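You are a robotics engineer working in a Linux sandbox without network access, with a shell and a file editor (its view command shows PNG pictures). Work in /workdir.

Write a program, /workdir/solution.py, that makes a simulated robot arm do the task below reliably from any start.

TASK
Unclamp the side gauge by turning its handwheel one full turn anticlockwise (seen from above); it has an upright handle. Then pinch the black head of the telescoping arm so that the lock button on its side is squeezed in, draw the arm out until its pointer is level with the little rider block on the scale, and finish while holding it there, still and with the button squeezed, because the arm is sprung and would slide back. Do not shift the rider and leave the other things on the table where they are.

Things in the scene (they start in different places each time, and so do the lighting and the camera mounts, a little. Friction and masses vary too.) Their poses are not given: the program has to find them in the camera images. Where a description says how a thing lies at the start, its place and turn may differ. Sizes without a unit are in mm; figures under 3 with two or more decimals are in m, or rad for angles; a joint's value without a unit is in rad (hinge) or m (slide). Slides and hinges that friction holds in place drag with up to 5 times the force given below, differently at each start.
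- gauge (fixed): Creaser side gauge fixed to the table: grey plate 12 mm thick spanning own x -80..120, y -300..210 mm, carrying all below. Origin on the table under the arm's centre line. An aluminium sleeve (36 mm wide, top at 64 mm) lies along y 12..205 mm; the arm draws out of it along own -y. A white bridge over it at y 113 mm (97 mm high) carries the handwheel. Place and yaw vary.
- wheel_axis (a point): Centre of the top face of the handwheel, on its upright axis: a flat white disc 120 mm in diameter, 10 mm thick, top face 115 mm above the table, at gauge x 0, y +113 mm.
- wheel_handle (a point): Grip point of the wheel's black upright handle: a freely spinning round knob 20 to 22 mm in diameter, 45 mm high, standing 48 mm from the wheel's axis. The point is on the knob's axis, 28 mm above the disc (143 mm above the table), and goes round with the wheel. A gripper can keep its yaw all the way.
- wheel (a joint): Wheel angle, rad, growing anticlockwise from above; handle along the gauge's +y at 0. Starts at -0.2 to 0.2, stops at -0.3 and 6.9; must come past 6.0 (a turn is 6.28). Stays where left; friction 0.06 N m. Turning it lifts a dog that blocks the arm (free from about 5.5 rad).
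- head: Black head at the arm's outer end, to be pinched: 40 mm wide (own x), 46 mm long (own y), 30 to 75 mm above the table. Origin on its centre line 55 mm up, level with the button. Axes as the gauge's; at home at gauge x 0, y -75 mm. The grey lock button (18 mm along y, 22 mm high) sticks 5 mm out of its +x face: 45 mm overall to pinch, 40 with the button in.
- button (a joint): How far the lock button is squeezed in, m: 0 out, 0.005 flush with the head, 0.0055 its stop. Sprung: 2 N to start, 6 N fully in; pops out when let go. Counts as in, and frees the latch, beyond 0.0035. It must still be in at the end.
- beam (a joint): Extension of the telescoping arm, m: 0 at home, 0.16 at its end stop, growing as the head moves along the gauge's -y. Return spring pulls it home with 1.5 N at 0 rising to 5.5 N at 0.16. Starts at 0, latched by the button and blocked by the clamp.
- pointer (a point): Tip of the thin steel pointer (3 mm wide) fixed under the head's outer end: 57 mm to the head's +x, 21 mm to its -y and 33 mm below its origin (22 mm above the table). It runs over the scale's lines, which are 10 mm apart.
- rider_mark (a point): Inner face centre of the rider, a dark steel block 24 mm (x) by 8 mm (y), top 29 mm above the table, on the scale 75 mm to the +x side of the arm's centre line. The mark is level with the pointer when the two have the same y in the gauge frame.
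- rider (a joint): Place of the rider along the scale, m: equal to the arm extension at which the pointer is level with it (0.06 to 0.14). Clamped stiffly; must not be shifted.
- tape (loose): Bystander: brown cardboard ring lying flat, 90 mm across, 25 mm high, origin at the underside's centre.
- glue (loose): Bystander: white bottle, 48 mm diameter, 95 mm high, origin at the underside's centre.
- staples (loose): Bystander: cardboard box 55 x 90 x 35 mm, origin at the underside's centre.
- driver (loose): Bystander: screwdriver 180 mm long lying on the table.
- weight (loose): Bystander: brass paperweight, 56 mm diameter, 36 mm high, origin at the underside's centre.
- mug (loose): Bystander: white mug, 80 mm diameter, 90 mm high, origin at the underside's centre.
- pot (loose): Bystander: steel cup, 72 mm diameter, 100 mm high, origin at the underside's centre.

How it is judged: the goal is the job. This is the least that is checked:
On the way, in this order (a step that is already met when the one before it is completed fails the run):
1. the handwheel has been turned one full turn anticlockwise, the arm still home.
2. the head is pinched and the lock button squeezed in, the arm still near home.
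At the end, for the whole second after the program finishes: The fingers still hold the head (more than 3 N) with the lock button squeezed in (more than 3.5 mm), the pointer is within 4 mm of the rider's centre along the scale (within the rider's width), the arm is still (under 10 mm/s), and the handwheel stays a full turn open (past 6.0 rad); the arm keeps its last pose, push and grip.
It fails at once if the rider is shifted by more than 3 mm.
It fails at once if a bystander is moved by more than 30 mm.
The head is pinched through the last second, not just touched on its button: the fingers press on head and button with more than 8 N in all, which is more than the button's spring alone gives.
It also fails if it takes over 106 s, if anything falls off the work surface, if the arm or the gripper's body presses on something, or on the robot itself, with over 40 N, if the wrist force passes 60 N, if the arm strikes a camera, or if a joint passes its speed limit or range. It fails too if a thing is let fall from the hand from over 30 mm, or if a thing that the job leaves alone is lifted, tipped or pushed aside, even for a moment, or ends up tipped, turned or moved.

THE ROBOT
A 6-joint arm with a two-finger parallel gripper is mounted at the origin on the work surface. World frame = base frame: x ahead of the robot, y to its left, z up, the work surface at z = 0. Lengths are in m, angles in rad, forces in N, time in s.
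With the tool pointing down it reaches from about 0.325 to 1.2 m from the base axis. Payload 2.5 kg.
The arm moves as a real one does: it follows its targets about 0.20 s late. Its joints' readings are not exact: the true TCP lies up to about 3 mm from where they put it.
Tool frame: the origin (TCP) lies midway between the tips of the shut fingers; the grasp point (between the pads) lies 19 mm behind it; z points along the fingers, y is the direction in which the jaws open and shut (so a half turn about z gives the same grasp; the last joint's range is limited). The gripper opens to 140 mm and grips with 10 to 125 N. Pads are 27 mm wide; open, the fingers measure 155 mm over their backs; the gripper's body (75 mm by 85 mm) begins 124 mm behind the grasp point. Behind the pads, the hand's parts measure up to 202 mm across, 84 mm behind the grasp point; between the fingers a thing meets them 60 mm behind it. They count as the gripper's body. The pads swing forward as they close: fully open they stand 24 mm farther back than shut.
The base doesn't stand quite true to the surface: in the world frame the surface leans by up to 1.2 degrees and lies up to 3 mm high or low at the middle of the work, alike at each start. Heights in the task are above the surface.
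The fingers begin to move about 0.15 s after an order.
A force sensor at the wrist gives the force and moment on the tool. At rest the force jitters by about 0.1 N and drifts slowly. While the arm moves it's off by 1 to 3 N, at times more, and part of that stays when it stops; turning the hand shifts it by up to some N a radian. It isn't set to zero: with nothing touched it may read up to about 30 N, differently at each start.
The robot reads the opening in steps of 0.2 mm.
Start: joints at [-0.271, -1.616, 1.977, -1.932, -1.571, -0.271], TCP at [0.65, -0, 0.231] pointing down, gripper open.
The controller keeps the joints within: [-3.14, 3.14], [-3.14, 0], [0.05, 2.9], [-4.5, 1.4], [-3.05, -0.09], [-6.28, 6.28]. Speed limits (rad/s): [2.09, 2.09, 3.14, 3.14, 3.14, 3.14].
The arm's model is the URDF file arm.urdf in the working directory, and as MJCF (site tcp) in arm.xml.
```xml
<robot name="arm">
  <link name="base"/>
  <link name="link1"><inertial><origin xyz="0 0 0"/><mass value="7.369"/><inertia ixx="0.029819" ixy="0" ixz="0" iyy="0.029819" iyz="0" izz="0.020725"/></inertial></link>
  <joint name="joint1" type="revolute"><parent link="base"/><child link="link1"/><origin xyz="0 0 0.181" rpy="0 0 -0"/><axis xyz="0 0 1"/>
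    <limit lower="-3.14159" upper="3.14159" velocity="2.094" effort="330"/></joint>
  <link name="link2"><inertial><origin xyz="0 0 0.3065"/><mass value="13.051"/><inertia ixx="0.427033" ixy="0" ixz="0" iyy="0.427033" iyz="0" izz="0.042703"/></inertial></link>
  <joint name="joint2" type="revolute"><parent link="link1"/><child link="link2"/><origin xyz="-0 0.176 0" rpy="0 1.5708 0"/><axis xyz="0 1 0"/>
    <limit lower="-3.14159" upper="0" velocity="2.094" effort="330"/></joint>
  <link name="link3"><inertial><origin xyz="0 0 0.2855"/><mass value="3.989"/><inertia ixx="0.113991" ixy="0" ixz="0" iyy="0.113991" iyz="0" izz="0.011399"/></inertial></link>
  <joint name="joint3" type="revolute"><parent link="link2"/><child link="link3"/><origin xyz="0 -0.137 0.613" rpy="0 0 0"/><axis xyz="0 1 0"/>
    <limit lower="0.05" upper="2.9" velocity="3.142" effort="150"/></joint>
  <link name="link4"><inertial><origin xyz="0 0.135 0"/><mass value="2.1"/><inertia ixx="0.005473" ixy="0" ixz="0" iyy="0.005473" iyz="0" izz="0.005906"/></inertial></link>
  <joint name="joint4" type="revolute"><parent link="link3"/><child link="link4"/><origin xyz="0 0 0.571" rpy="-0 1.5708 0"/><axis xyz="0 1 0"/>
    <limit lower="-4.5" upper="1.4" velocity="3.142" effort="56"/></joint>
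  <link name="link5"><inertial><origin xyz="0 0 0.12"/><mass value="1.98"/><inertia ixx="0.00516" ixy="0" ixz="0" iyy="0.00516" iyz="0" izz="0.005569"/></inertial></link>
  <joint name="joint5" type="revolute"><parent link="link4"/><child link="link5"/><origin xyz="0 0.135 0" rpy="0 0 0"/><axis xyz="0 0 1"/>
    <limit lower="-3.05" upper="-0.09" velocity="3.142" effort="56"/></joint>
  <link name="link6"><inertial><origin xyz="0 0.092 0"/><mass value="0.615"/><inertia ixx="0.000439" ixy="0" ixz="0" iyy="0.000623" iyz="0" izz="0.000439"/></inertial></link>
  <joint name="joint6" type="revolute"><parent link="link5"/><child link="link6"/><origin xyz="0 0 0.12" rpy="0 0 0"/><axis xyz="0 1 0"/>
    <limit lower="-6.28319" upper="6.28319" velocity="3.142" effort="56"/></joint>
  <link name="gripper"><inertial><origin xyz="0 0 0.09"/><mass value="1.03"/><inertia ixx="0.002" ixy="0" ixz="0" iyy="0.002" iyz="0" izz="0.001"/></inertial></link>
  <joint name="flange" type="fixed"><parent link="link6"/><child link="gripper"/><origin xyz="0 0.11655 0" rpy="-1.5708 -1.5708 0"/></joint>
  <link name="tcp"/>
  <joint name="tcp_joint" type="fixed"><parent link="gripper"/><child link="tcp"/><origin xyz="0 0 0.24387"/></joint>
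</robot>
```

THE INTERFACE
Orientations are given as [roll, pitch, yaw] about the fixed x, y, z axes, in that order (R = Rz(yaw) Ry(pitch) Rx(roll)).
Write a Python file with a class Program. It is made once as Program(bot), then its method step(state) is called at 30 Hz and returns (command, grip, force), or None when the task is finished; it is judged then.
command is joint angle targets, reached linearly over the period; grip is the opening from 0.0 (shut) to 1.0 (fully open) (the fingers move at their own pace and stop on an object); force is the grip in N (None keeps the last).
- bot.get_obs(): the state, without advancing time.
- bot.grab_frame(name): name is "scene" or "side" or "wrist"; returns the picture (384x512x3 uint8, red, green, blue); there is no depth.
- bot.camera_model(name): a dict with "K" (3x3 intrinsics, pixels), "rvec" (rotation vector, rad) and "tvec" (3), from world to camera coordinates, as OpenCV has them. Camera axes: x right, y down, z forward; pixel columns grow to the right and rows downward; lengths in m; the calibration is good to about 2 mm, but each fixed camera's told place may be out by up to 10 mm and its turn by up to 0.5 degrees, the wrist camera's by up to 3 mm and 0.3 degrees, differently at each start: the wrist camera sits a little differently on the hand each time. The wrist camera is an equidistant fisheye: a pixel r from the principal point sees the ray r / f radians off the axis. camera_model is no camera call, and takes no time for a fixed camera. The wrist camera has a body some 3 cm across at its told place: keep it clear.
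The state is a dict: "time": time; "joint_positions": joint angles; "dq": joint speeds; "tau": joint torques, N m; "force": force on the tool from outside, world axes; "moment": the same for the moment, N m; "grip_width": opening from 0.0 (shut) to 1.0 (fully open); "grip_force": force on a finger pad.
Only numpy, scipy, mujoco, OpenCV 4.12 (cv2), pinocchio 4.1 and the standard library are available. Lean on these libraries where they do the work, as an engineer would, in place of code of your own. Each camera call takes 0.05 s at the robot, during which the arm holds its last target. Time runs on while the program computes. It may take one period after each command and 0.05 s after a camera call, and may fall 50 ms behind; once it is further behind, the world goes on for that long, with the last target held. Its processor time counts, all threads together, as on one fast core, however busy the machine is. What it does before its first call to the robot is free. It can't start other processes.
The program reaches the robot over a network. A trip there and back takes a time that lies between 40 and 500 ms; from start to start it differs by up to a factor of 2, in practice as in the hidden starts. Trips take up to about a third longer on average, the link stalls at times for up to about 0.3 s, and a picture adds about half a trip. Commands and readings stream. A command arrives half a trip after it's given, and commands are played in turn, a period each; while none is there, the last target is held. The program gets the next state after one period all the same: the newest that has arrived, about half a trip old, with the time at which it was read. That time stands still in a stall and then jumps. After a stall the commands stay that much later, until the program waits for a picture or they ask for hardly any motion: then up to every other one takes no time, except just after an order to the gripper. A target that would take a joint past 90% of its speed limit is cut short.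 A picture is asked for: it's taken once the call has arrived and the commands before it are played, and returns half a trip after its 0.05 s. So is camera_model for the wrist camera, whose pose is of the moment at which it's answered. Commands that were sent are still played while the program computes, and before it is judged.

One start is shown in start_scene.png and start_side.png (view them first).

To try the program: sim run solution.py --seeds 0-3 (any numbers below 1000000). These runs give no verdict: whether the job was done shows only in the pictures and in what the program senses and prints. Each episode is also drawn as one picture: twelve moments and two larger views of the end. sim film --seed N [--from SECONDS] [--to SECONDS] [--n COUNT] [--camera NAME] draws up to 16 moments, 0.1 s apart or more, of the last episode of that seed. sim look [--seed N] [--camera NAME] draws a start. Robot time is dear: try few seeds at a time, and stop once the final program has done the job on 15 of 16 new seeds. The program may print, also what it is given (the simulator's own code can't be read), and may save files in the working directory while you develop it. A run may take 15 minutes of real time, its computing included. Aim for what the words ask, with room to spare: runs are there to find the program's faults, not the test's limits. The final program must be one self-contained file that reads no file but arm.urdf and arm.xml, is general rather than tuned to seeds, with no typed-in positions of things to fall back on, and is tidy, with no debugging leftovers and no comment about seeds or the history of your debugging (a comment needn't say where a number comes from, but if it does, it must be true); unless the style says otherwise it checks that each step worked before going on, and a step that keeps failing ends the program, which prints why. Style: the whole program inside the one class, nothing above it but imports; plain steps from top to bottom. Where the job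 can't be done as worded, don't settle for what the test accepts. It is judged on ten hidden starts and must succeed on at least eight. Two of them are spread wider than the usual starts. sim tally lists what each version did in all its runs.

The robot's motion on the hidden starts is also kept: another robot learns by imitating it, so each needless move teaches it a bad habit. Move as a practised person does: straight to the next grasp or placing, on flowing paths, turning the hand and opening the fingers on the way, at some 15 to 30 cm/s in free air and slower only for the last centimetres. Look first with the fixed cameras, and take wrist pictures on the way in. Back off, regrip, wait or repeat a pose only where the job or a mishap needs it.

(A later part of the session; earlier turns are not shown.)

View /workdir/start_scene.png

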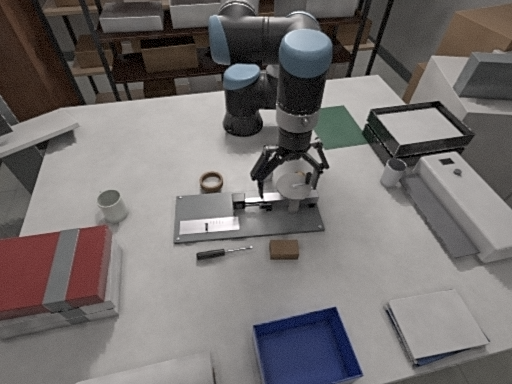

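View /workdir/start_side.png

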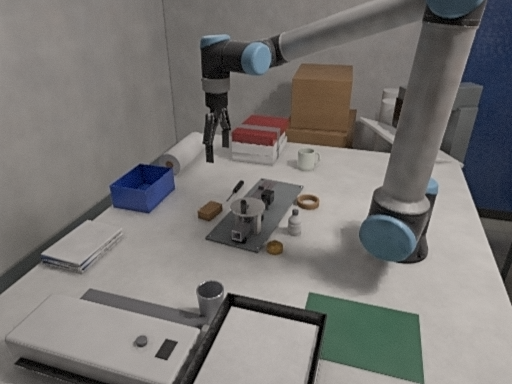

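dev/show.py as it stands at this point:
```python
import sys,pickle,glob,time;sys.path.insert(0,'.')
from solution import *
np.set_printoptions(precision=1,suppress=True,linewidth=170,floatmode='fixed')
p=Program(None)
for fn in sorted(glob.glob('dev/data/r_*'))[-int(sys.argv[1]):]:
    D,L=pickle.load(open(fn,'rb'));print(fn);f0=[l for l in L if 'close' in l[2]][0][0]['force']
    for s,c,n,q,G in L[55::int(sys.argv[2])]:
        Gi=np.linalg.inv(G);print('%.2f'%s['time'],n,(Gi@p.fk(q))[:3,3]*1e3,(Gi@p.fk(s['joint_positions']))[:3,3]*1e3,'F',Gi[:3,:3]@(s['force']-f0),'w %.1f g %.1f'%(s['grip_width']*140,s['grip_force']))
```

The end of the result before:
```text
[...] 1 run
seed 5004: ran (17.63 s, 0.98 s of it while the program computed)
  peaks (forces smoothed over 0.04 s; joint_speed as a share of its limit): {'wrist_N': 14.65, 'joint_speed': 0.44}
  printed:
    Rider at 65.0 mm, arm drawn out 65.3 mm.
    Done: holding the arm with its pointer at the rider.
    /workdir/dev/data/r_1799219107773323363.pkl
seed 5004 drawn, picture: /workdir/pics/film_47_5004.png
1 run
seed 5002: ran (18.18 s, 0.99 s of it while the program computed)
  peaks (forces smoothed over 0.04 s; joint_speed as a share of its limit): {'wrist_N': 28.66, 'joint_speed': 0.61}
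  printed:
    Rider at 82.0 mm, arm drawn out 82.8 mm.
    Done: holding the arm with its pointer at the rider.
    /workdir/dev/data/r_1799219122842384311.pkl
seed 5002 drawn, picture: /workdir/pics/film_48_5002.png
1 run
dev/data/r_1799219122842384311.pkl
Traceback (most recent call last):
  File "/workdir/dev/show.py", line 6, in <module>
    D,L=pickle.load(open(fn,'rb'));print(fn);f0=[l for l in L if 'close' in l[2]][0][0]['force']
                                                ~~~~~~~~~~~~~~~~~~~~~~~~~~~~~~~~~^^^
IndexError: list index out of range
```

```bash
cd /workdir; sed -i "s/'close' in/'await' in/" dev/show.py; python dev/show.py 1 5 | tail -62
```

```text
5.11 unclamp/move [  1.8 160.9 146.5] [ -0.5 160.8 186.7] F [-1.3 -0.4  0.3] w 44.9 g 0.0
5.22 unclamp/move [  2.6 160.9 132.5] [ -0.1 160.8 178.0] F [-0.8  0.6  1.4] w 44.9 g 0.0
5.39 unclamp/move [  2.9 160.9 128.1] [  0.9 160.9 161.0] F [-0.7 -0.5  0.9] w 44.9 g 0.0
5.58 unclamp/await_grip [  2.9 160.9 128.0] [  2.0 160.9 139.4] F [ 0.1  0.3 -0.0] w 44.9 g 0.0
5.72 unclamp/await_grip [  2.9 160.9 128.0] [  2.5 160.9 129.9] F [-0.1 -0.1  1.2] w 44.9 g 0.0
5.92 unclamp/await_grip [  2.9 160.9 128.0] [  2.8 160.9 127.2] F [ 0.1 -0.1  0.2] w 44.9 g 0.0
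6.11 unclamp/await_grip [  2.9 160.9 128.0] [  2.9 160.9 127.8] F [0.0 0.2 0.3] w 22.6 g 0.0
6.19 unclamp/crank [  2.7 160.9 128.0] [  2.9 160.9 128.0] F [0.3 0.2 0.4] w 20.8 g 21.8
6.39 unclamp/crank [ -0.9 161.0 128.0] [  2.9 160.9 128.0] F [ 0.8  0.0 -0.3] w 20.8 g 21.7
6.53 unclamp/crank [-10.8 159.8 128.0] [  2.9 160.9 128.0] F [ 0.9  0.0 -0.4] w 20.8 g 21.7
6.76 unclamp/crank [-24.7 154.2 128.0] [  1.7 161.0 128.0] F [ 2.1  0.5 -1.6] w 20.8 g 21.6
6.92 unclamp/crank [-36.8 143.9 128.0] [ -4.2 160.8 128.0] F [ 2.8  0.7 -1.5] w 20.8 g 21.6
7.10 unclamp/crank [-44.8 130.2 128.0] [-18.2 157.6 127.8] F [ 2.5  2.1 -3.8] w 20.8 g 21.5
7.25 unclamp/crank [-48.0 114.6 128.0] [-30.3 150.7 127.8] F [ 3.3  0.7 -4.8] w 20.8 g 21.4
7.40 unclamp/crank [-45.8  98.8 128.0] [-39.4 141.2 127.9] F [ 3.2  0.2 -3.3] w 20.8 g 21.4
7.61 unclamp/crank [-38.7  84.6 128.0] [-47.3 124.0 127.8] F [ 2.9  0.2 -5.3] w 20.8 g 21.3
7.77 unclamp/crank [-27.3  73.5 128.0] [-48.5 110.2 127.9] F [ 2.6  2.4 -4.4] w 20.8 g 21.3
7.94 unclamp/crank [-12.9  66.8 128.0] [-44.6  94.3 127.9] F [ 0.7  3.6 -2.6] w 20.8 g 21.5
8.09 unclamp/crank [  3.0  65.1 128.0] [-37.1  82.0 127.9] F [ 1.9  2.8 -1.1] w 20.8 g 21.5
8.26 unclamp/crank [ 18.5  68.7 128.0] [-24.9  71.7 127.9] F [-1.8  3.3 -1.3] w 20.8 g 21.7
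8.41 unclamp/crank [ 31.9  77.2 128.0] [-11.5  66.2 127.9] F [-2.6  2.4  1.9] w 20.8 g 21.8
8.53 unclamp/crank [ 41.9  89.6 128.0] [ -0.3  65.0 128.0] F [-2.7  3.1  2.8] w 20.8 g 22.0
8.77 unclamp/crank [ 47.2 104.5 128.0] [ 22.2  70.4 128.0] F [-5.4  4.9  6.2] w 20.8 g 22.2
8.93 unclamp/crank [ 47.4 120.4 128.0] [ 34.4  79.4 128.0] F [-5.8  4.2  7.2] w 20.8 g 22.4
9.08 unclamp/crank [ 42.4 135.5 128.0] [ 43.1  91.7 128.0] F [-9.3  2.5 10.7] w 20.8 g 22.6
9.28 unclamp/crank [ 32.7 148.1 128.0] [ 48.0 109.3 128.0] F [-10.2  -1.0  10.7] w 20.8 g 22.7
9.36 unclamp/crank [ 19.5 156.9 128.0] [ 48.0 117.2 128.1] F [-10.5  -3.7  12.3] w 20.8 g 22.7
9.54 unclamp/crank [  6.5 160.6 128.0] [ 43.4 134.0 128.1] F [-5.9 -5.5  9.5] w 20.8 g 22.5
9.71 unclamp/crank [ -0.8 161.0 128.0] [ 34.2 147.0 128.1] F [-2.1 -6.3  5.2] w 20.8 g 22.1
9.93 unclamp/crank [ -2.4 160.9 128.0] [ 16.2 158.3 128.0] F [ 1.3 -4.2  1.9] w 20.8 g 21.8
10.07 unclamp/release/hold [ -2.4 160.9 128.0] [  6.0 160.7 128.0] F [ 0.5 -3.6 -0.7] w 20.8 g 21.7
10.26 unclamp/release/hold [ -2.4 160.9 128.0] [ -1.7 161.0 128.0] F [ 1.2 -1.3 -1.3] w 20.8 g 21.6
10.44 set_arm/move [ -2.4 160.3 128.2] [ -2.5 160.9 128.0] F [ 1.0  0.0 -0.9] w 20.8 g 21.6
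10.57 set_arm/move [ -2.1 149.4 131.5] [ -2.5 160.9 128.0] F [0.4 0.8 0.5] w 38.9 g 0.0
10.76 set_arm/move [ -1.6 121.4 138.7] [ -2.4 160.9 128.0] F [0.3 0.6 0.2] w 71.9 g 0.0
10.94 set_arm/move [ -1.0  85.2 145.4] [ -2.4 157.6 129.0] F [-0.2  1.2  0.1] w 71.9 g 0.0
11.10 set_arm/move [ -0.6  48.3 148.7] [ -2.1 140.8 133.8] F [ 0.5  1.6 -0.3] w 71.9 g 0.0
11.24 set_arm/move [ -0.3  11.3 147.7] [ -1.5 113.2 140.5] F [-0.4  2.7  3.0] w 71.9 g 0.0
11.34 set_arm/move [ -0.1 -24.9 140.4] [ -1.1  90.9 144.7] F [ 0.3  2.3 -0.5] w 71.9 g 0.0
11.58 set_arm/move [ -0.0 -56.6 123.1] [ -0.6  36.9 149.2] F [0.5 1.1 1.8] w 71.9 g 0.0
11.76 set_arm/move [ -0.0 -72.0 102.8] [ -0.7   8.6 148.4] F [-0.8  1.7  0.4] w 71.9 g 0.0
11.94 set_arm/move [ -0.0 -74.9  95.2] [ -0.4 -20.6 142.8] F [1.2 0.1 2.2] w 71.9 g 0.0
12.11 set_arm/look/hold [ -0.0 -75.0  95.0] [ -0.0 -52.2 128.0] F [-1.1 -0.3  0.9] w 71.9 g 0.0
13.01 set_arm/move [ -0.3 -75.6  95.2] [ -0.3 -75.6  95.3] F [0.1 0.0 0.4] w 71.9 g 0.0
13.16 set_arm/move [ -0.3 -75.5  90.7] [ -0.3 -75.6  95.3] F [0.0 0.1 0.5] w 71.9 g 0.0
13.33 set_arm/move [ -0.2 -75.4  76.7] [ -0.3 -75.6  95.3] F [0.5 0.3 0.4] w 71.9 g 0.0
13.50 set_arm/move [ -0.1 -75.2  57.7] [ -0.2 -75.6  93.5] F [-0.1 -0.7  0.7] w 64.0 g 0.0
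13.65 set_arm/move [ -0.0 -75.0  43.6] [ -0.0 -75.5  84.6] F [-0.8  0.4  2.1] w 64.0 g 0.0
13.82 set_arm/move [ -0.0 -75.0  39.1] [ -0.1 -75.3  66.9] F [-0.7  0.6  3.0] w 64.0 g 0.0
14.01 set_arm/await_grip [ -0.0 -75.0  39.0] [ -0.2 -75.0  47.8] F [-0.9  0.3 -0.5] w 64.0 g 0.0
14.18 set_arm/await_grip [ -0.0 -75.0  39.0] [ -0.2 -74.9  39.2] F [0.1 0.2 0.5] w 64.0 g 0.0
14.34 set_arm/await_grip [ -0.0 -75.0  39.0] [ -0.1 -75.0  38.1] F [ 0.2 -0.1  0.2] w 64.0 g 0.0
14.49 set_arm/await_grip [ -0.0 -75.0  39.0] [  0.0 -75.0  38.7] F [ 0.2 -0.0  0.4] w 52.1 g 0.0
14.68 set_arm/draw [ -0.0 -75.1  39.0] [ -0.0 -75.2  39.2] F [-13.2   1.2  20.5] w 39.2 g 29.5
14.83 set_arm/draw [ -0.0 -78.7  39.0] [  0.1 -75.2  39.2] F [-12.6   1.2  19.4] w 39.2 g 29.4
14.99 set_arm/draw [ -0.0 -90.1  39.0] [  0.2 -75.2  39.2] F [-12.4   1.4  19.2] w 39.2 g 29.4
15.15 set_arm/draw [  -0.0 -106.2   39.0] [  0.3 -75.6  39.2] F [-11.0   2.4  17.8] w 39.2 g 29.4
15.33 set_arm/draw [  -0.0 -122.6   39.0] [  0.3 -82.1  39.3] F [-7.9  3.5 16.6] w 39.2 g 29.3
15.48 set_arm/draw [  -0.0 -138.9   39.0] [  0.4 -94.5  39.4] F [-7.9  3.2 18.9] w 39.2 g 29.5
15.68 set_arm/draw [  -0.0 -151.7   39.0] [   0.5 -113.8   39.5] F [-8.5  3.7 19.5] w 39.2 g 29.7
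15.82 set_arm/draw [  -0.0 -156.7   39.0] [   0.5 -127.2   39.6] F [-9.8  4.1 22.2] w 39.2 g 29.8
15.96 set_arm/draw/look/hold [  -0.0 -157.0   39.0] [   0.6 -139.9   39.6] F [-9.1  3.9 24.4] w 39.2 g 30.0
```

```bash
cd /workdir; awk 'length>120' solution.py; sim run solution.py --seeds 200-207 | grep -v -e printed:; sim run solution.py --seeds 71000-71007 | grep -v printed:
```

```text
seed 200: ran (19.27 s, 0.96 s of it while the program computed)
  peaks (forces smoothed over 0.04 s; joint_speed as a share of its limit): {'wrist_N': 27.63, 'joint_speed': 0.47}
    Rider at 120.5 mm, arm drawn out 121.3 mm.
    Done: holding the arm with its pointer at the rider.
seed 201: ran (17.47 s, 0.94 s of it while the program computed)
  peaks (forces smoothed over 0.04 s; joint_speed as a share of its limit): {'wrist_N': 15.51, 'joint_speed': 0.48}
    Rider at 105.5 mm, arm drawn out 106.5 mm.
    Done: holding the arm with its pointer at the rider.
seed 202: ran (18.61 s, 0.95 s of it while the program computed)
  peaks (forces smoothed over 0.04 s; joint_speed as a share of its limit): {'wrist_N': 13.67, 'joint_speed': 0.46}
    Rider at 80.0 mm, arm drawn out 80.6 mm.
    Done: holding the arm with its pointer at the rider.
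seed 203: ran (18.47 s, 0.97 s of it while the program computed)
  peaks (forces smoothed over 0.04 s; joint_speed as a share of its limit): {'wrist_N': 35.42, 'joint_speed': 0.48}
    Rider at 105.0 mm, arm drawn out 105.6 mm.
    Done: holding the arm with its pointer at the rider.
seed 204: ran (17.58 s, 0.95 s of it while the program computed)
  peaks (forces smoothed over 0.04 s; joint_speed as a share of its limit): {'wrist_N': 26.88, 'joint_speed': 0.44}
    Rider at 94.0 mm, arm drawn out 95.0 mm.
    Done: holding the arm with its pointer at the rider.
seed 205: ran (17.62 s, 1.02 s of it while the program computed)
  peaks (forces smoothed over 0.04 s; joint_speed as a share of its limit): {'wrist_N': 20.72, 'joint_speed': 0.52}
    Rider at 133.5 mm, arm drawn out 133.8 mm.
    Done: holding the arm with its pointer at the rider.
seed 206: ran (16.48 s, 1.02 s of it while the program computed)
  peaks (forces smoothed over 0.04 s; joint_speed as a share of its limit): {'wrist_N': 18.25, 'joint_speed': 0.65}
    Rider at 68.0 mm, arm drawn out 68.5 mm.
    Done: holding the arm with its pointer at the rider.
seed 207: ran (17.77 s, 1.07 s of it while the program computed)
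  peaks (forces smoothed over 0.04 s; joint_speed as a share of its limit): {'wrist_N': 30.47, 'joint_speed': 0.47}
    Rider at 117.5 mm, arm drawn out 118.5 mm.
    Done: holding the arm with its pointer at the rider.
seed 200 drawn, picture: /workdir/pics/film_56_200.png
seed 201 drawn, picture: /workdir/pics/film_56_201.png
seed 202 drawn, picture: /workdir/pics/film_56_202.png
seed 203 drawn, picture: /workdir/pics/film_56_203.png
seed 204 drawn, picture: /workdir/pics/film_56_204.png
seed 205 drawn, picture: /workdir/pics/film_56_205.png
seed 206 drawn, picture: /workdir/pics/film_56_206.png
seed 207 drawn, picture: /workdir/pics/film_56_207.png
8 run
seed 71000: ran (18.49 s, 0.97 s of it while the program computed)
  peaks (forces smoothed over 0.04 s; joint_speed as a share of its limit): {'wrist_N': 11.55, 'joint_speed': 0.41}
    Rider at 138.0 mm, arm drawn out 138.4 mm.
    Done: holding the arm with its pointer at the rider.
seed 71001: ran (16.41 s, 0.97 s of it while the program computed)
  peaks (forces smoothed over 0.04 s; joint_speed as a share of its limit): {'wrist_N': 8.63, 'joint_speed': 0.52}
    Rider at 69.5 mm, arm drawn out 69.6 mm.
    Done: holding the arm with its pointer at the rider.
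seed 71002: ran (18.6 s, 0.92 s of it while the program computed)
  peaks (forces smoothed over 0.04 s; joint_speed as a share of its limit): {'wrist_N': 18.18, 'joint_speed': 0.38}
    Rider at 68.5 mm, arm drawn out 69.5 mm.
    Done: holding the arm with its pointer at the rider.
seed 71003: ran (18.78 s, 0.94 s of it while the program computed)
  peaks (forces smoothed over 0.04 s; joint_speed as a share of its limit): {'wrist_N': 13.92, 'joint_speed': 0.4}
    Rider at 120.5 mm, arm drawn out 120.9 mm.
    Done: holding the arm with its pointer at the rider.
seed 71004: ran (18.63 s, 1.0 s of it while the program computed)
  peaks (forces smoothed over 0.04 s; joint_speed as a share of its limit): {'wrist_N': 19.65, 'joint_speed': 0.5}
    Rider at 81.5 mm, arm drawn out 81.8 mm.
    Done: holding the arm with its pointer at the rider.
seed 71005: ran (18.31 s, 0.94 s of it while the program computed)
  peaks (forces smoothed over 0.04 s; joint_speed as a share of its limit): {'wrist_N': 22.5, 'joint_speed': 0.62}
    Rider at 95.5 mm, arm drawn out 96.5 mm.
    Done: holding the arm with its pointer at the rider.
seed 71006: ran (17.17 s, 0.97 s of it while the program computed)
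  peaks (forces smoothed over 0.04 s; joint_speed as a share of its limit): {'wrist_N': 20.64, 'joint_speed': 0.56}
    Rider at 74.0 mm, arm drawn out 74.1 mm.
    Done: holding the arm with its pointer at the rider.
seed 71007: ran (18.77 s, 1.02 s of it while the program computed)
  peaks (forces smoothed over 0.04 s; joint_speed as a share of its limit): {'wrist_N': 20.04, 'joint_speed': 0.42}
    Rider at 138.5 mm, arm drawn out 139.3 mm.
    Done: holding the arm with its pointer at the rider.
seed 71000 drawn, picture: /workdir/pics/film_64_71000.png
seed 71001 drawn, picture: /workdir/pics/film_64_71001.png
seed 71002 drawn, picture: /workdir/pics/film_64_71002.png
seed 71003 drawn, picture: /workdir/pics/film_64_71003.png
seed 71004 drawn, picture: /workdir/pics/film_64_71004.png
seed 71005 drawn, picture: /workdir/pics/film_64_71005.png
seed 71006 drawn, picture: /workdir/pics/film_64_71006.png
seed 71007 drawn, picture: /workdir/pics/film_64_71007.png
8 run
```

```bash
cd /workdir; python - <<'E'
import cv2,glob,numpy as np
F=sorted(glob.glob('pics/film_56_*'))+sorted(glob.glob('pics/film_64_*'))
I=[cv2.imread(f) for f in F]
A=[cv2.resize(i[855:975,180:340],None,fx=2.5,fy=2.5,interpolation=cv2.INTER_CUBIC) for i in I]
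cv2.imwrite('dev/o.png',np.vstack([np.hstack(A[k:k+4]) for k in range(0,16,4)]))
A=[cv2.resize(i[830:1030,770:1037],None,fx=1.5,fy=1.5,interpolation=cv2.INTER_CUBIC) for i in I]
cv2.imwrite('dev/o2.png',np.vstack([np.hstack(A[k:k+4]) for k in range(0,16,4)]))
E
sim tally solution.py | tail -30; sim film --seed 203 --from 4 --to 18 --n 16 --camera side
```

View /workdir/dev/o.png

View /workdir/dev/o2.png

```text
version 1, dev/collect.py: 4 runs, on seeds 0-3; peak wrist force 0 N, highest fall 0 mm, largest shift of a thing to be left alone 0 mm
version 2, dev/hover.py: 4 runs, on seeds 4-7; peak wrist force 2 N, highest fall 0 mm, largest shift of a thing to be left alone 0 mm
version 3, dev/logged.py: 2 runs, on seeds 4-5; peak wrist force 28 N, highest fall 0 mm, largest shift of a thing to be left alone 0 mm
version 4, dev/logged.py: 6 runs, on seeds 4-9; peak wrist force 39 N, highest fall 0 mm, largest shift of a thing to be left alone 0 mm
version 5, dev/logged.py: 8 runs, on seeds 9-16; peak wrist force 19 N, highest fall 0 mm, largest shift of a thing to be left alone 0 mm
version 6, dev/fault.py: 2 runs, on seeds 17-18; peak wrist force 17 N, highest fall 0 mm, largest shift of a thing to be left alone 0 mm
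version 7, dev/f2.py: 1 runs, on seeds 18; peak wrist force 15 N, highest fall 0 mm, largest shift of a thing to be left alone 0 mm
version 8, solution.py: 16 runs, on seeds 100-107,5000-5007; peak wrist force 61 N, highest fall 0 mm, largest shift of a thing to be left alone 0 mm
version 9, dev/logged.py: 2 runs, on seeds 107,5004; peak wrist force 61 N, highest fall 0 mm, largest shift of a thing to be left alone 0 mm
version 10, dev/logged.py: 3 runs, on seeds 107,5002,5004; peak wrist force 29 N, highest fall 0 mm, largest shift of a thing to be left alone 0 mm
version 11, solution.py as it stands: 16 runs, on seeds 200-207,71000-71007; peak wrist force 35 N, highest fall 0 mm, largest shift of a thing to be left alone 0 mm
picture: /workdir/pics/part_0_203.png
```

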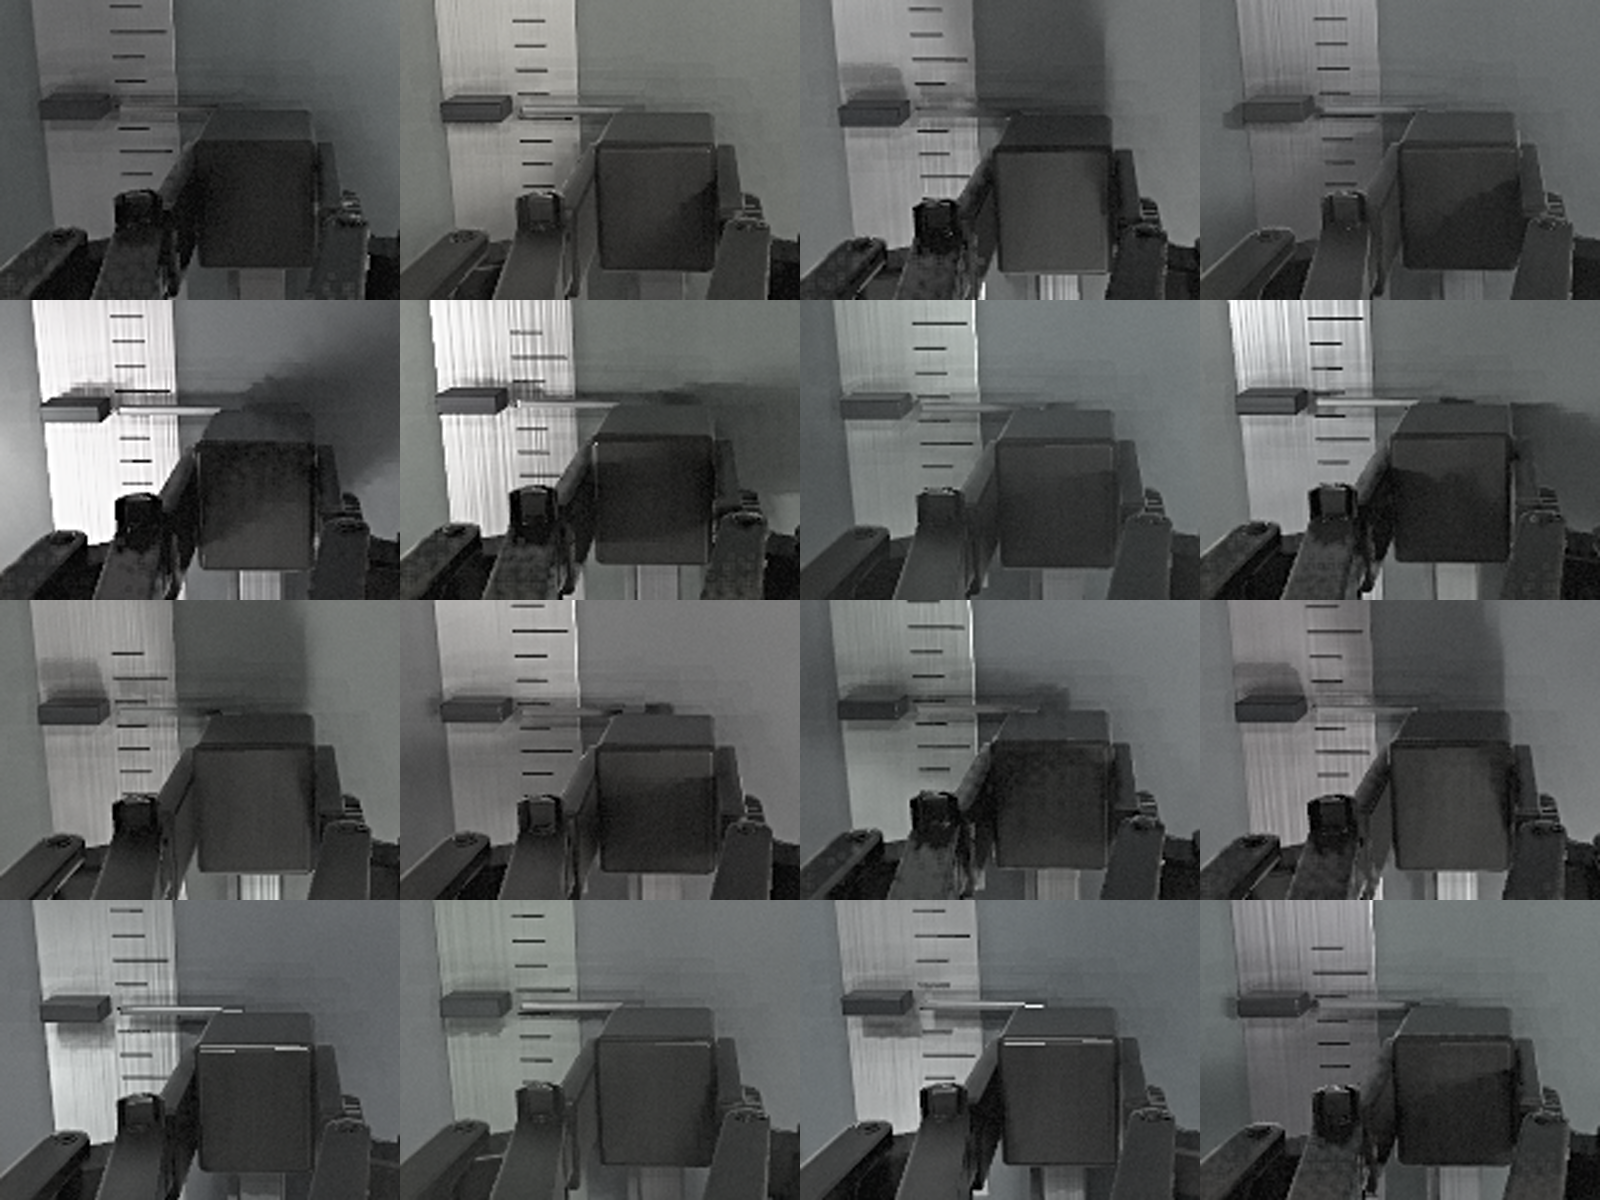

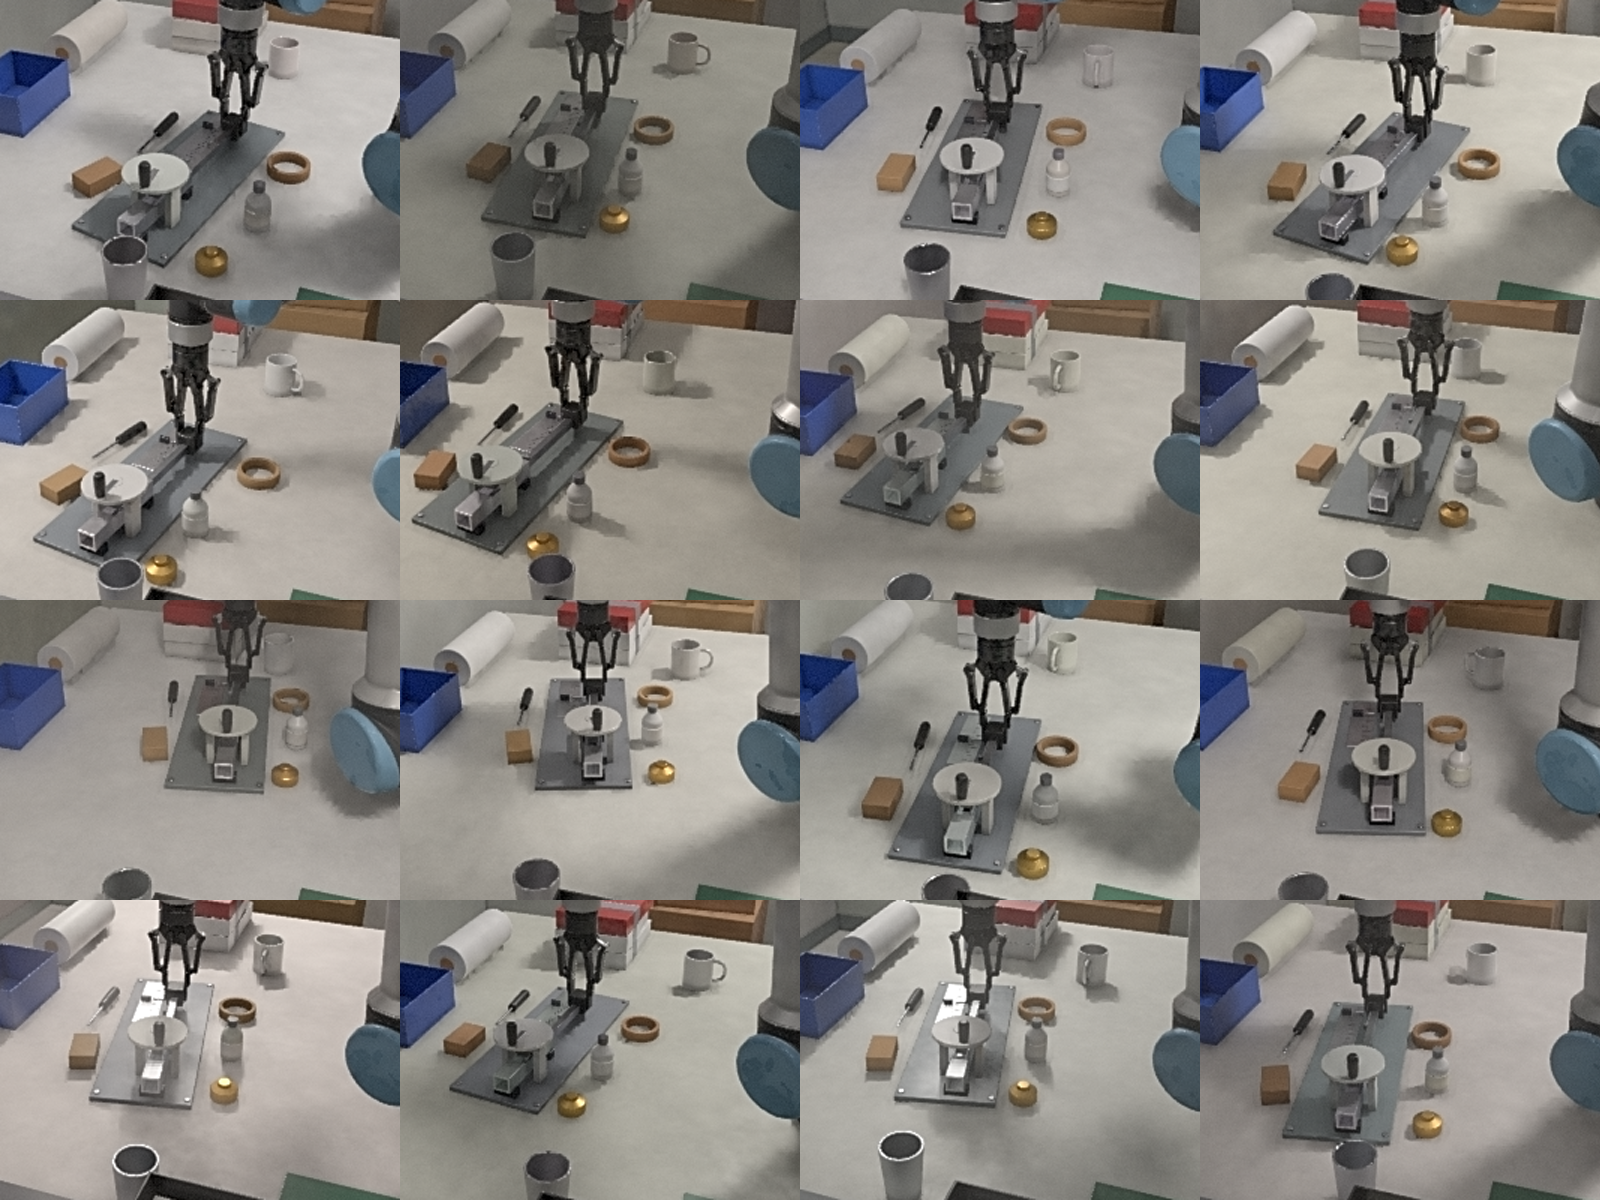

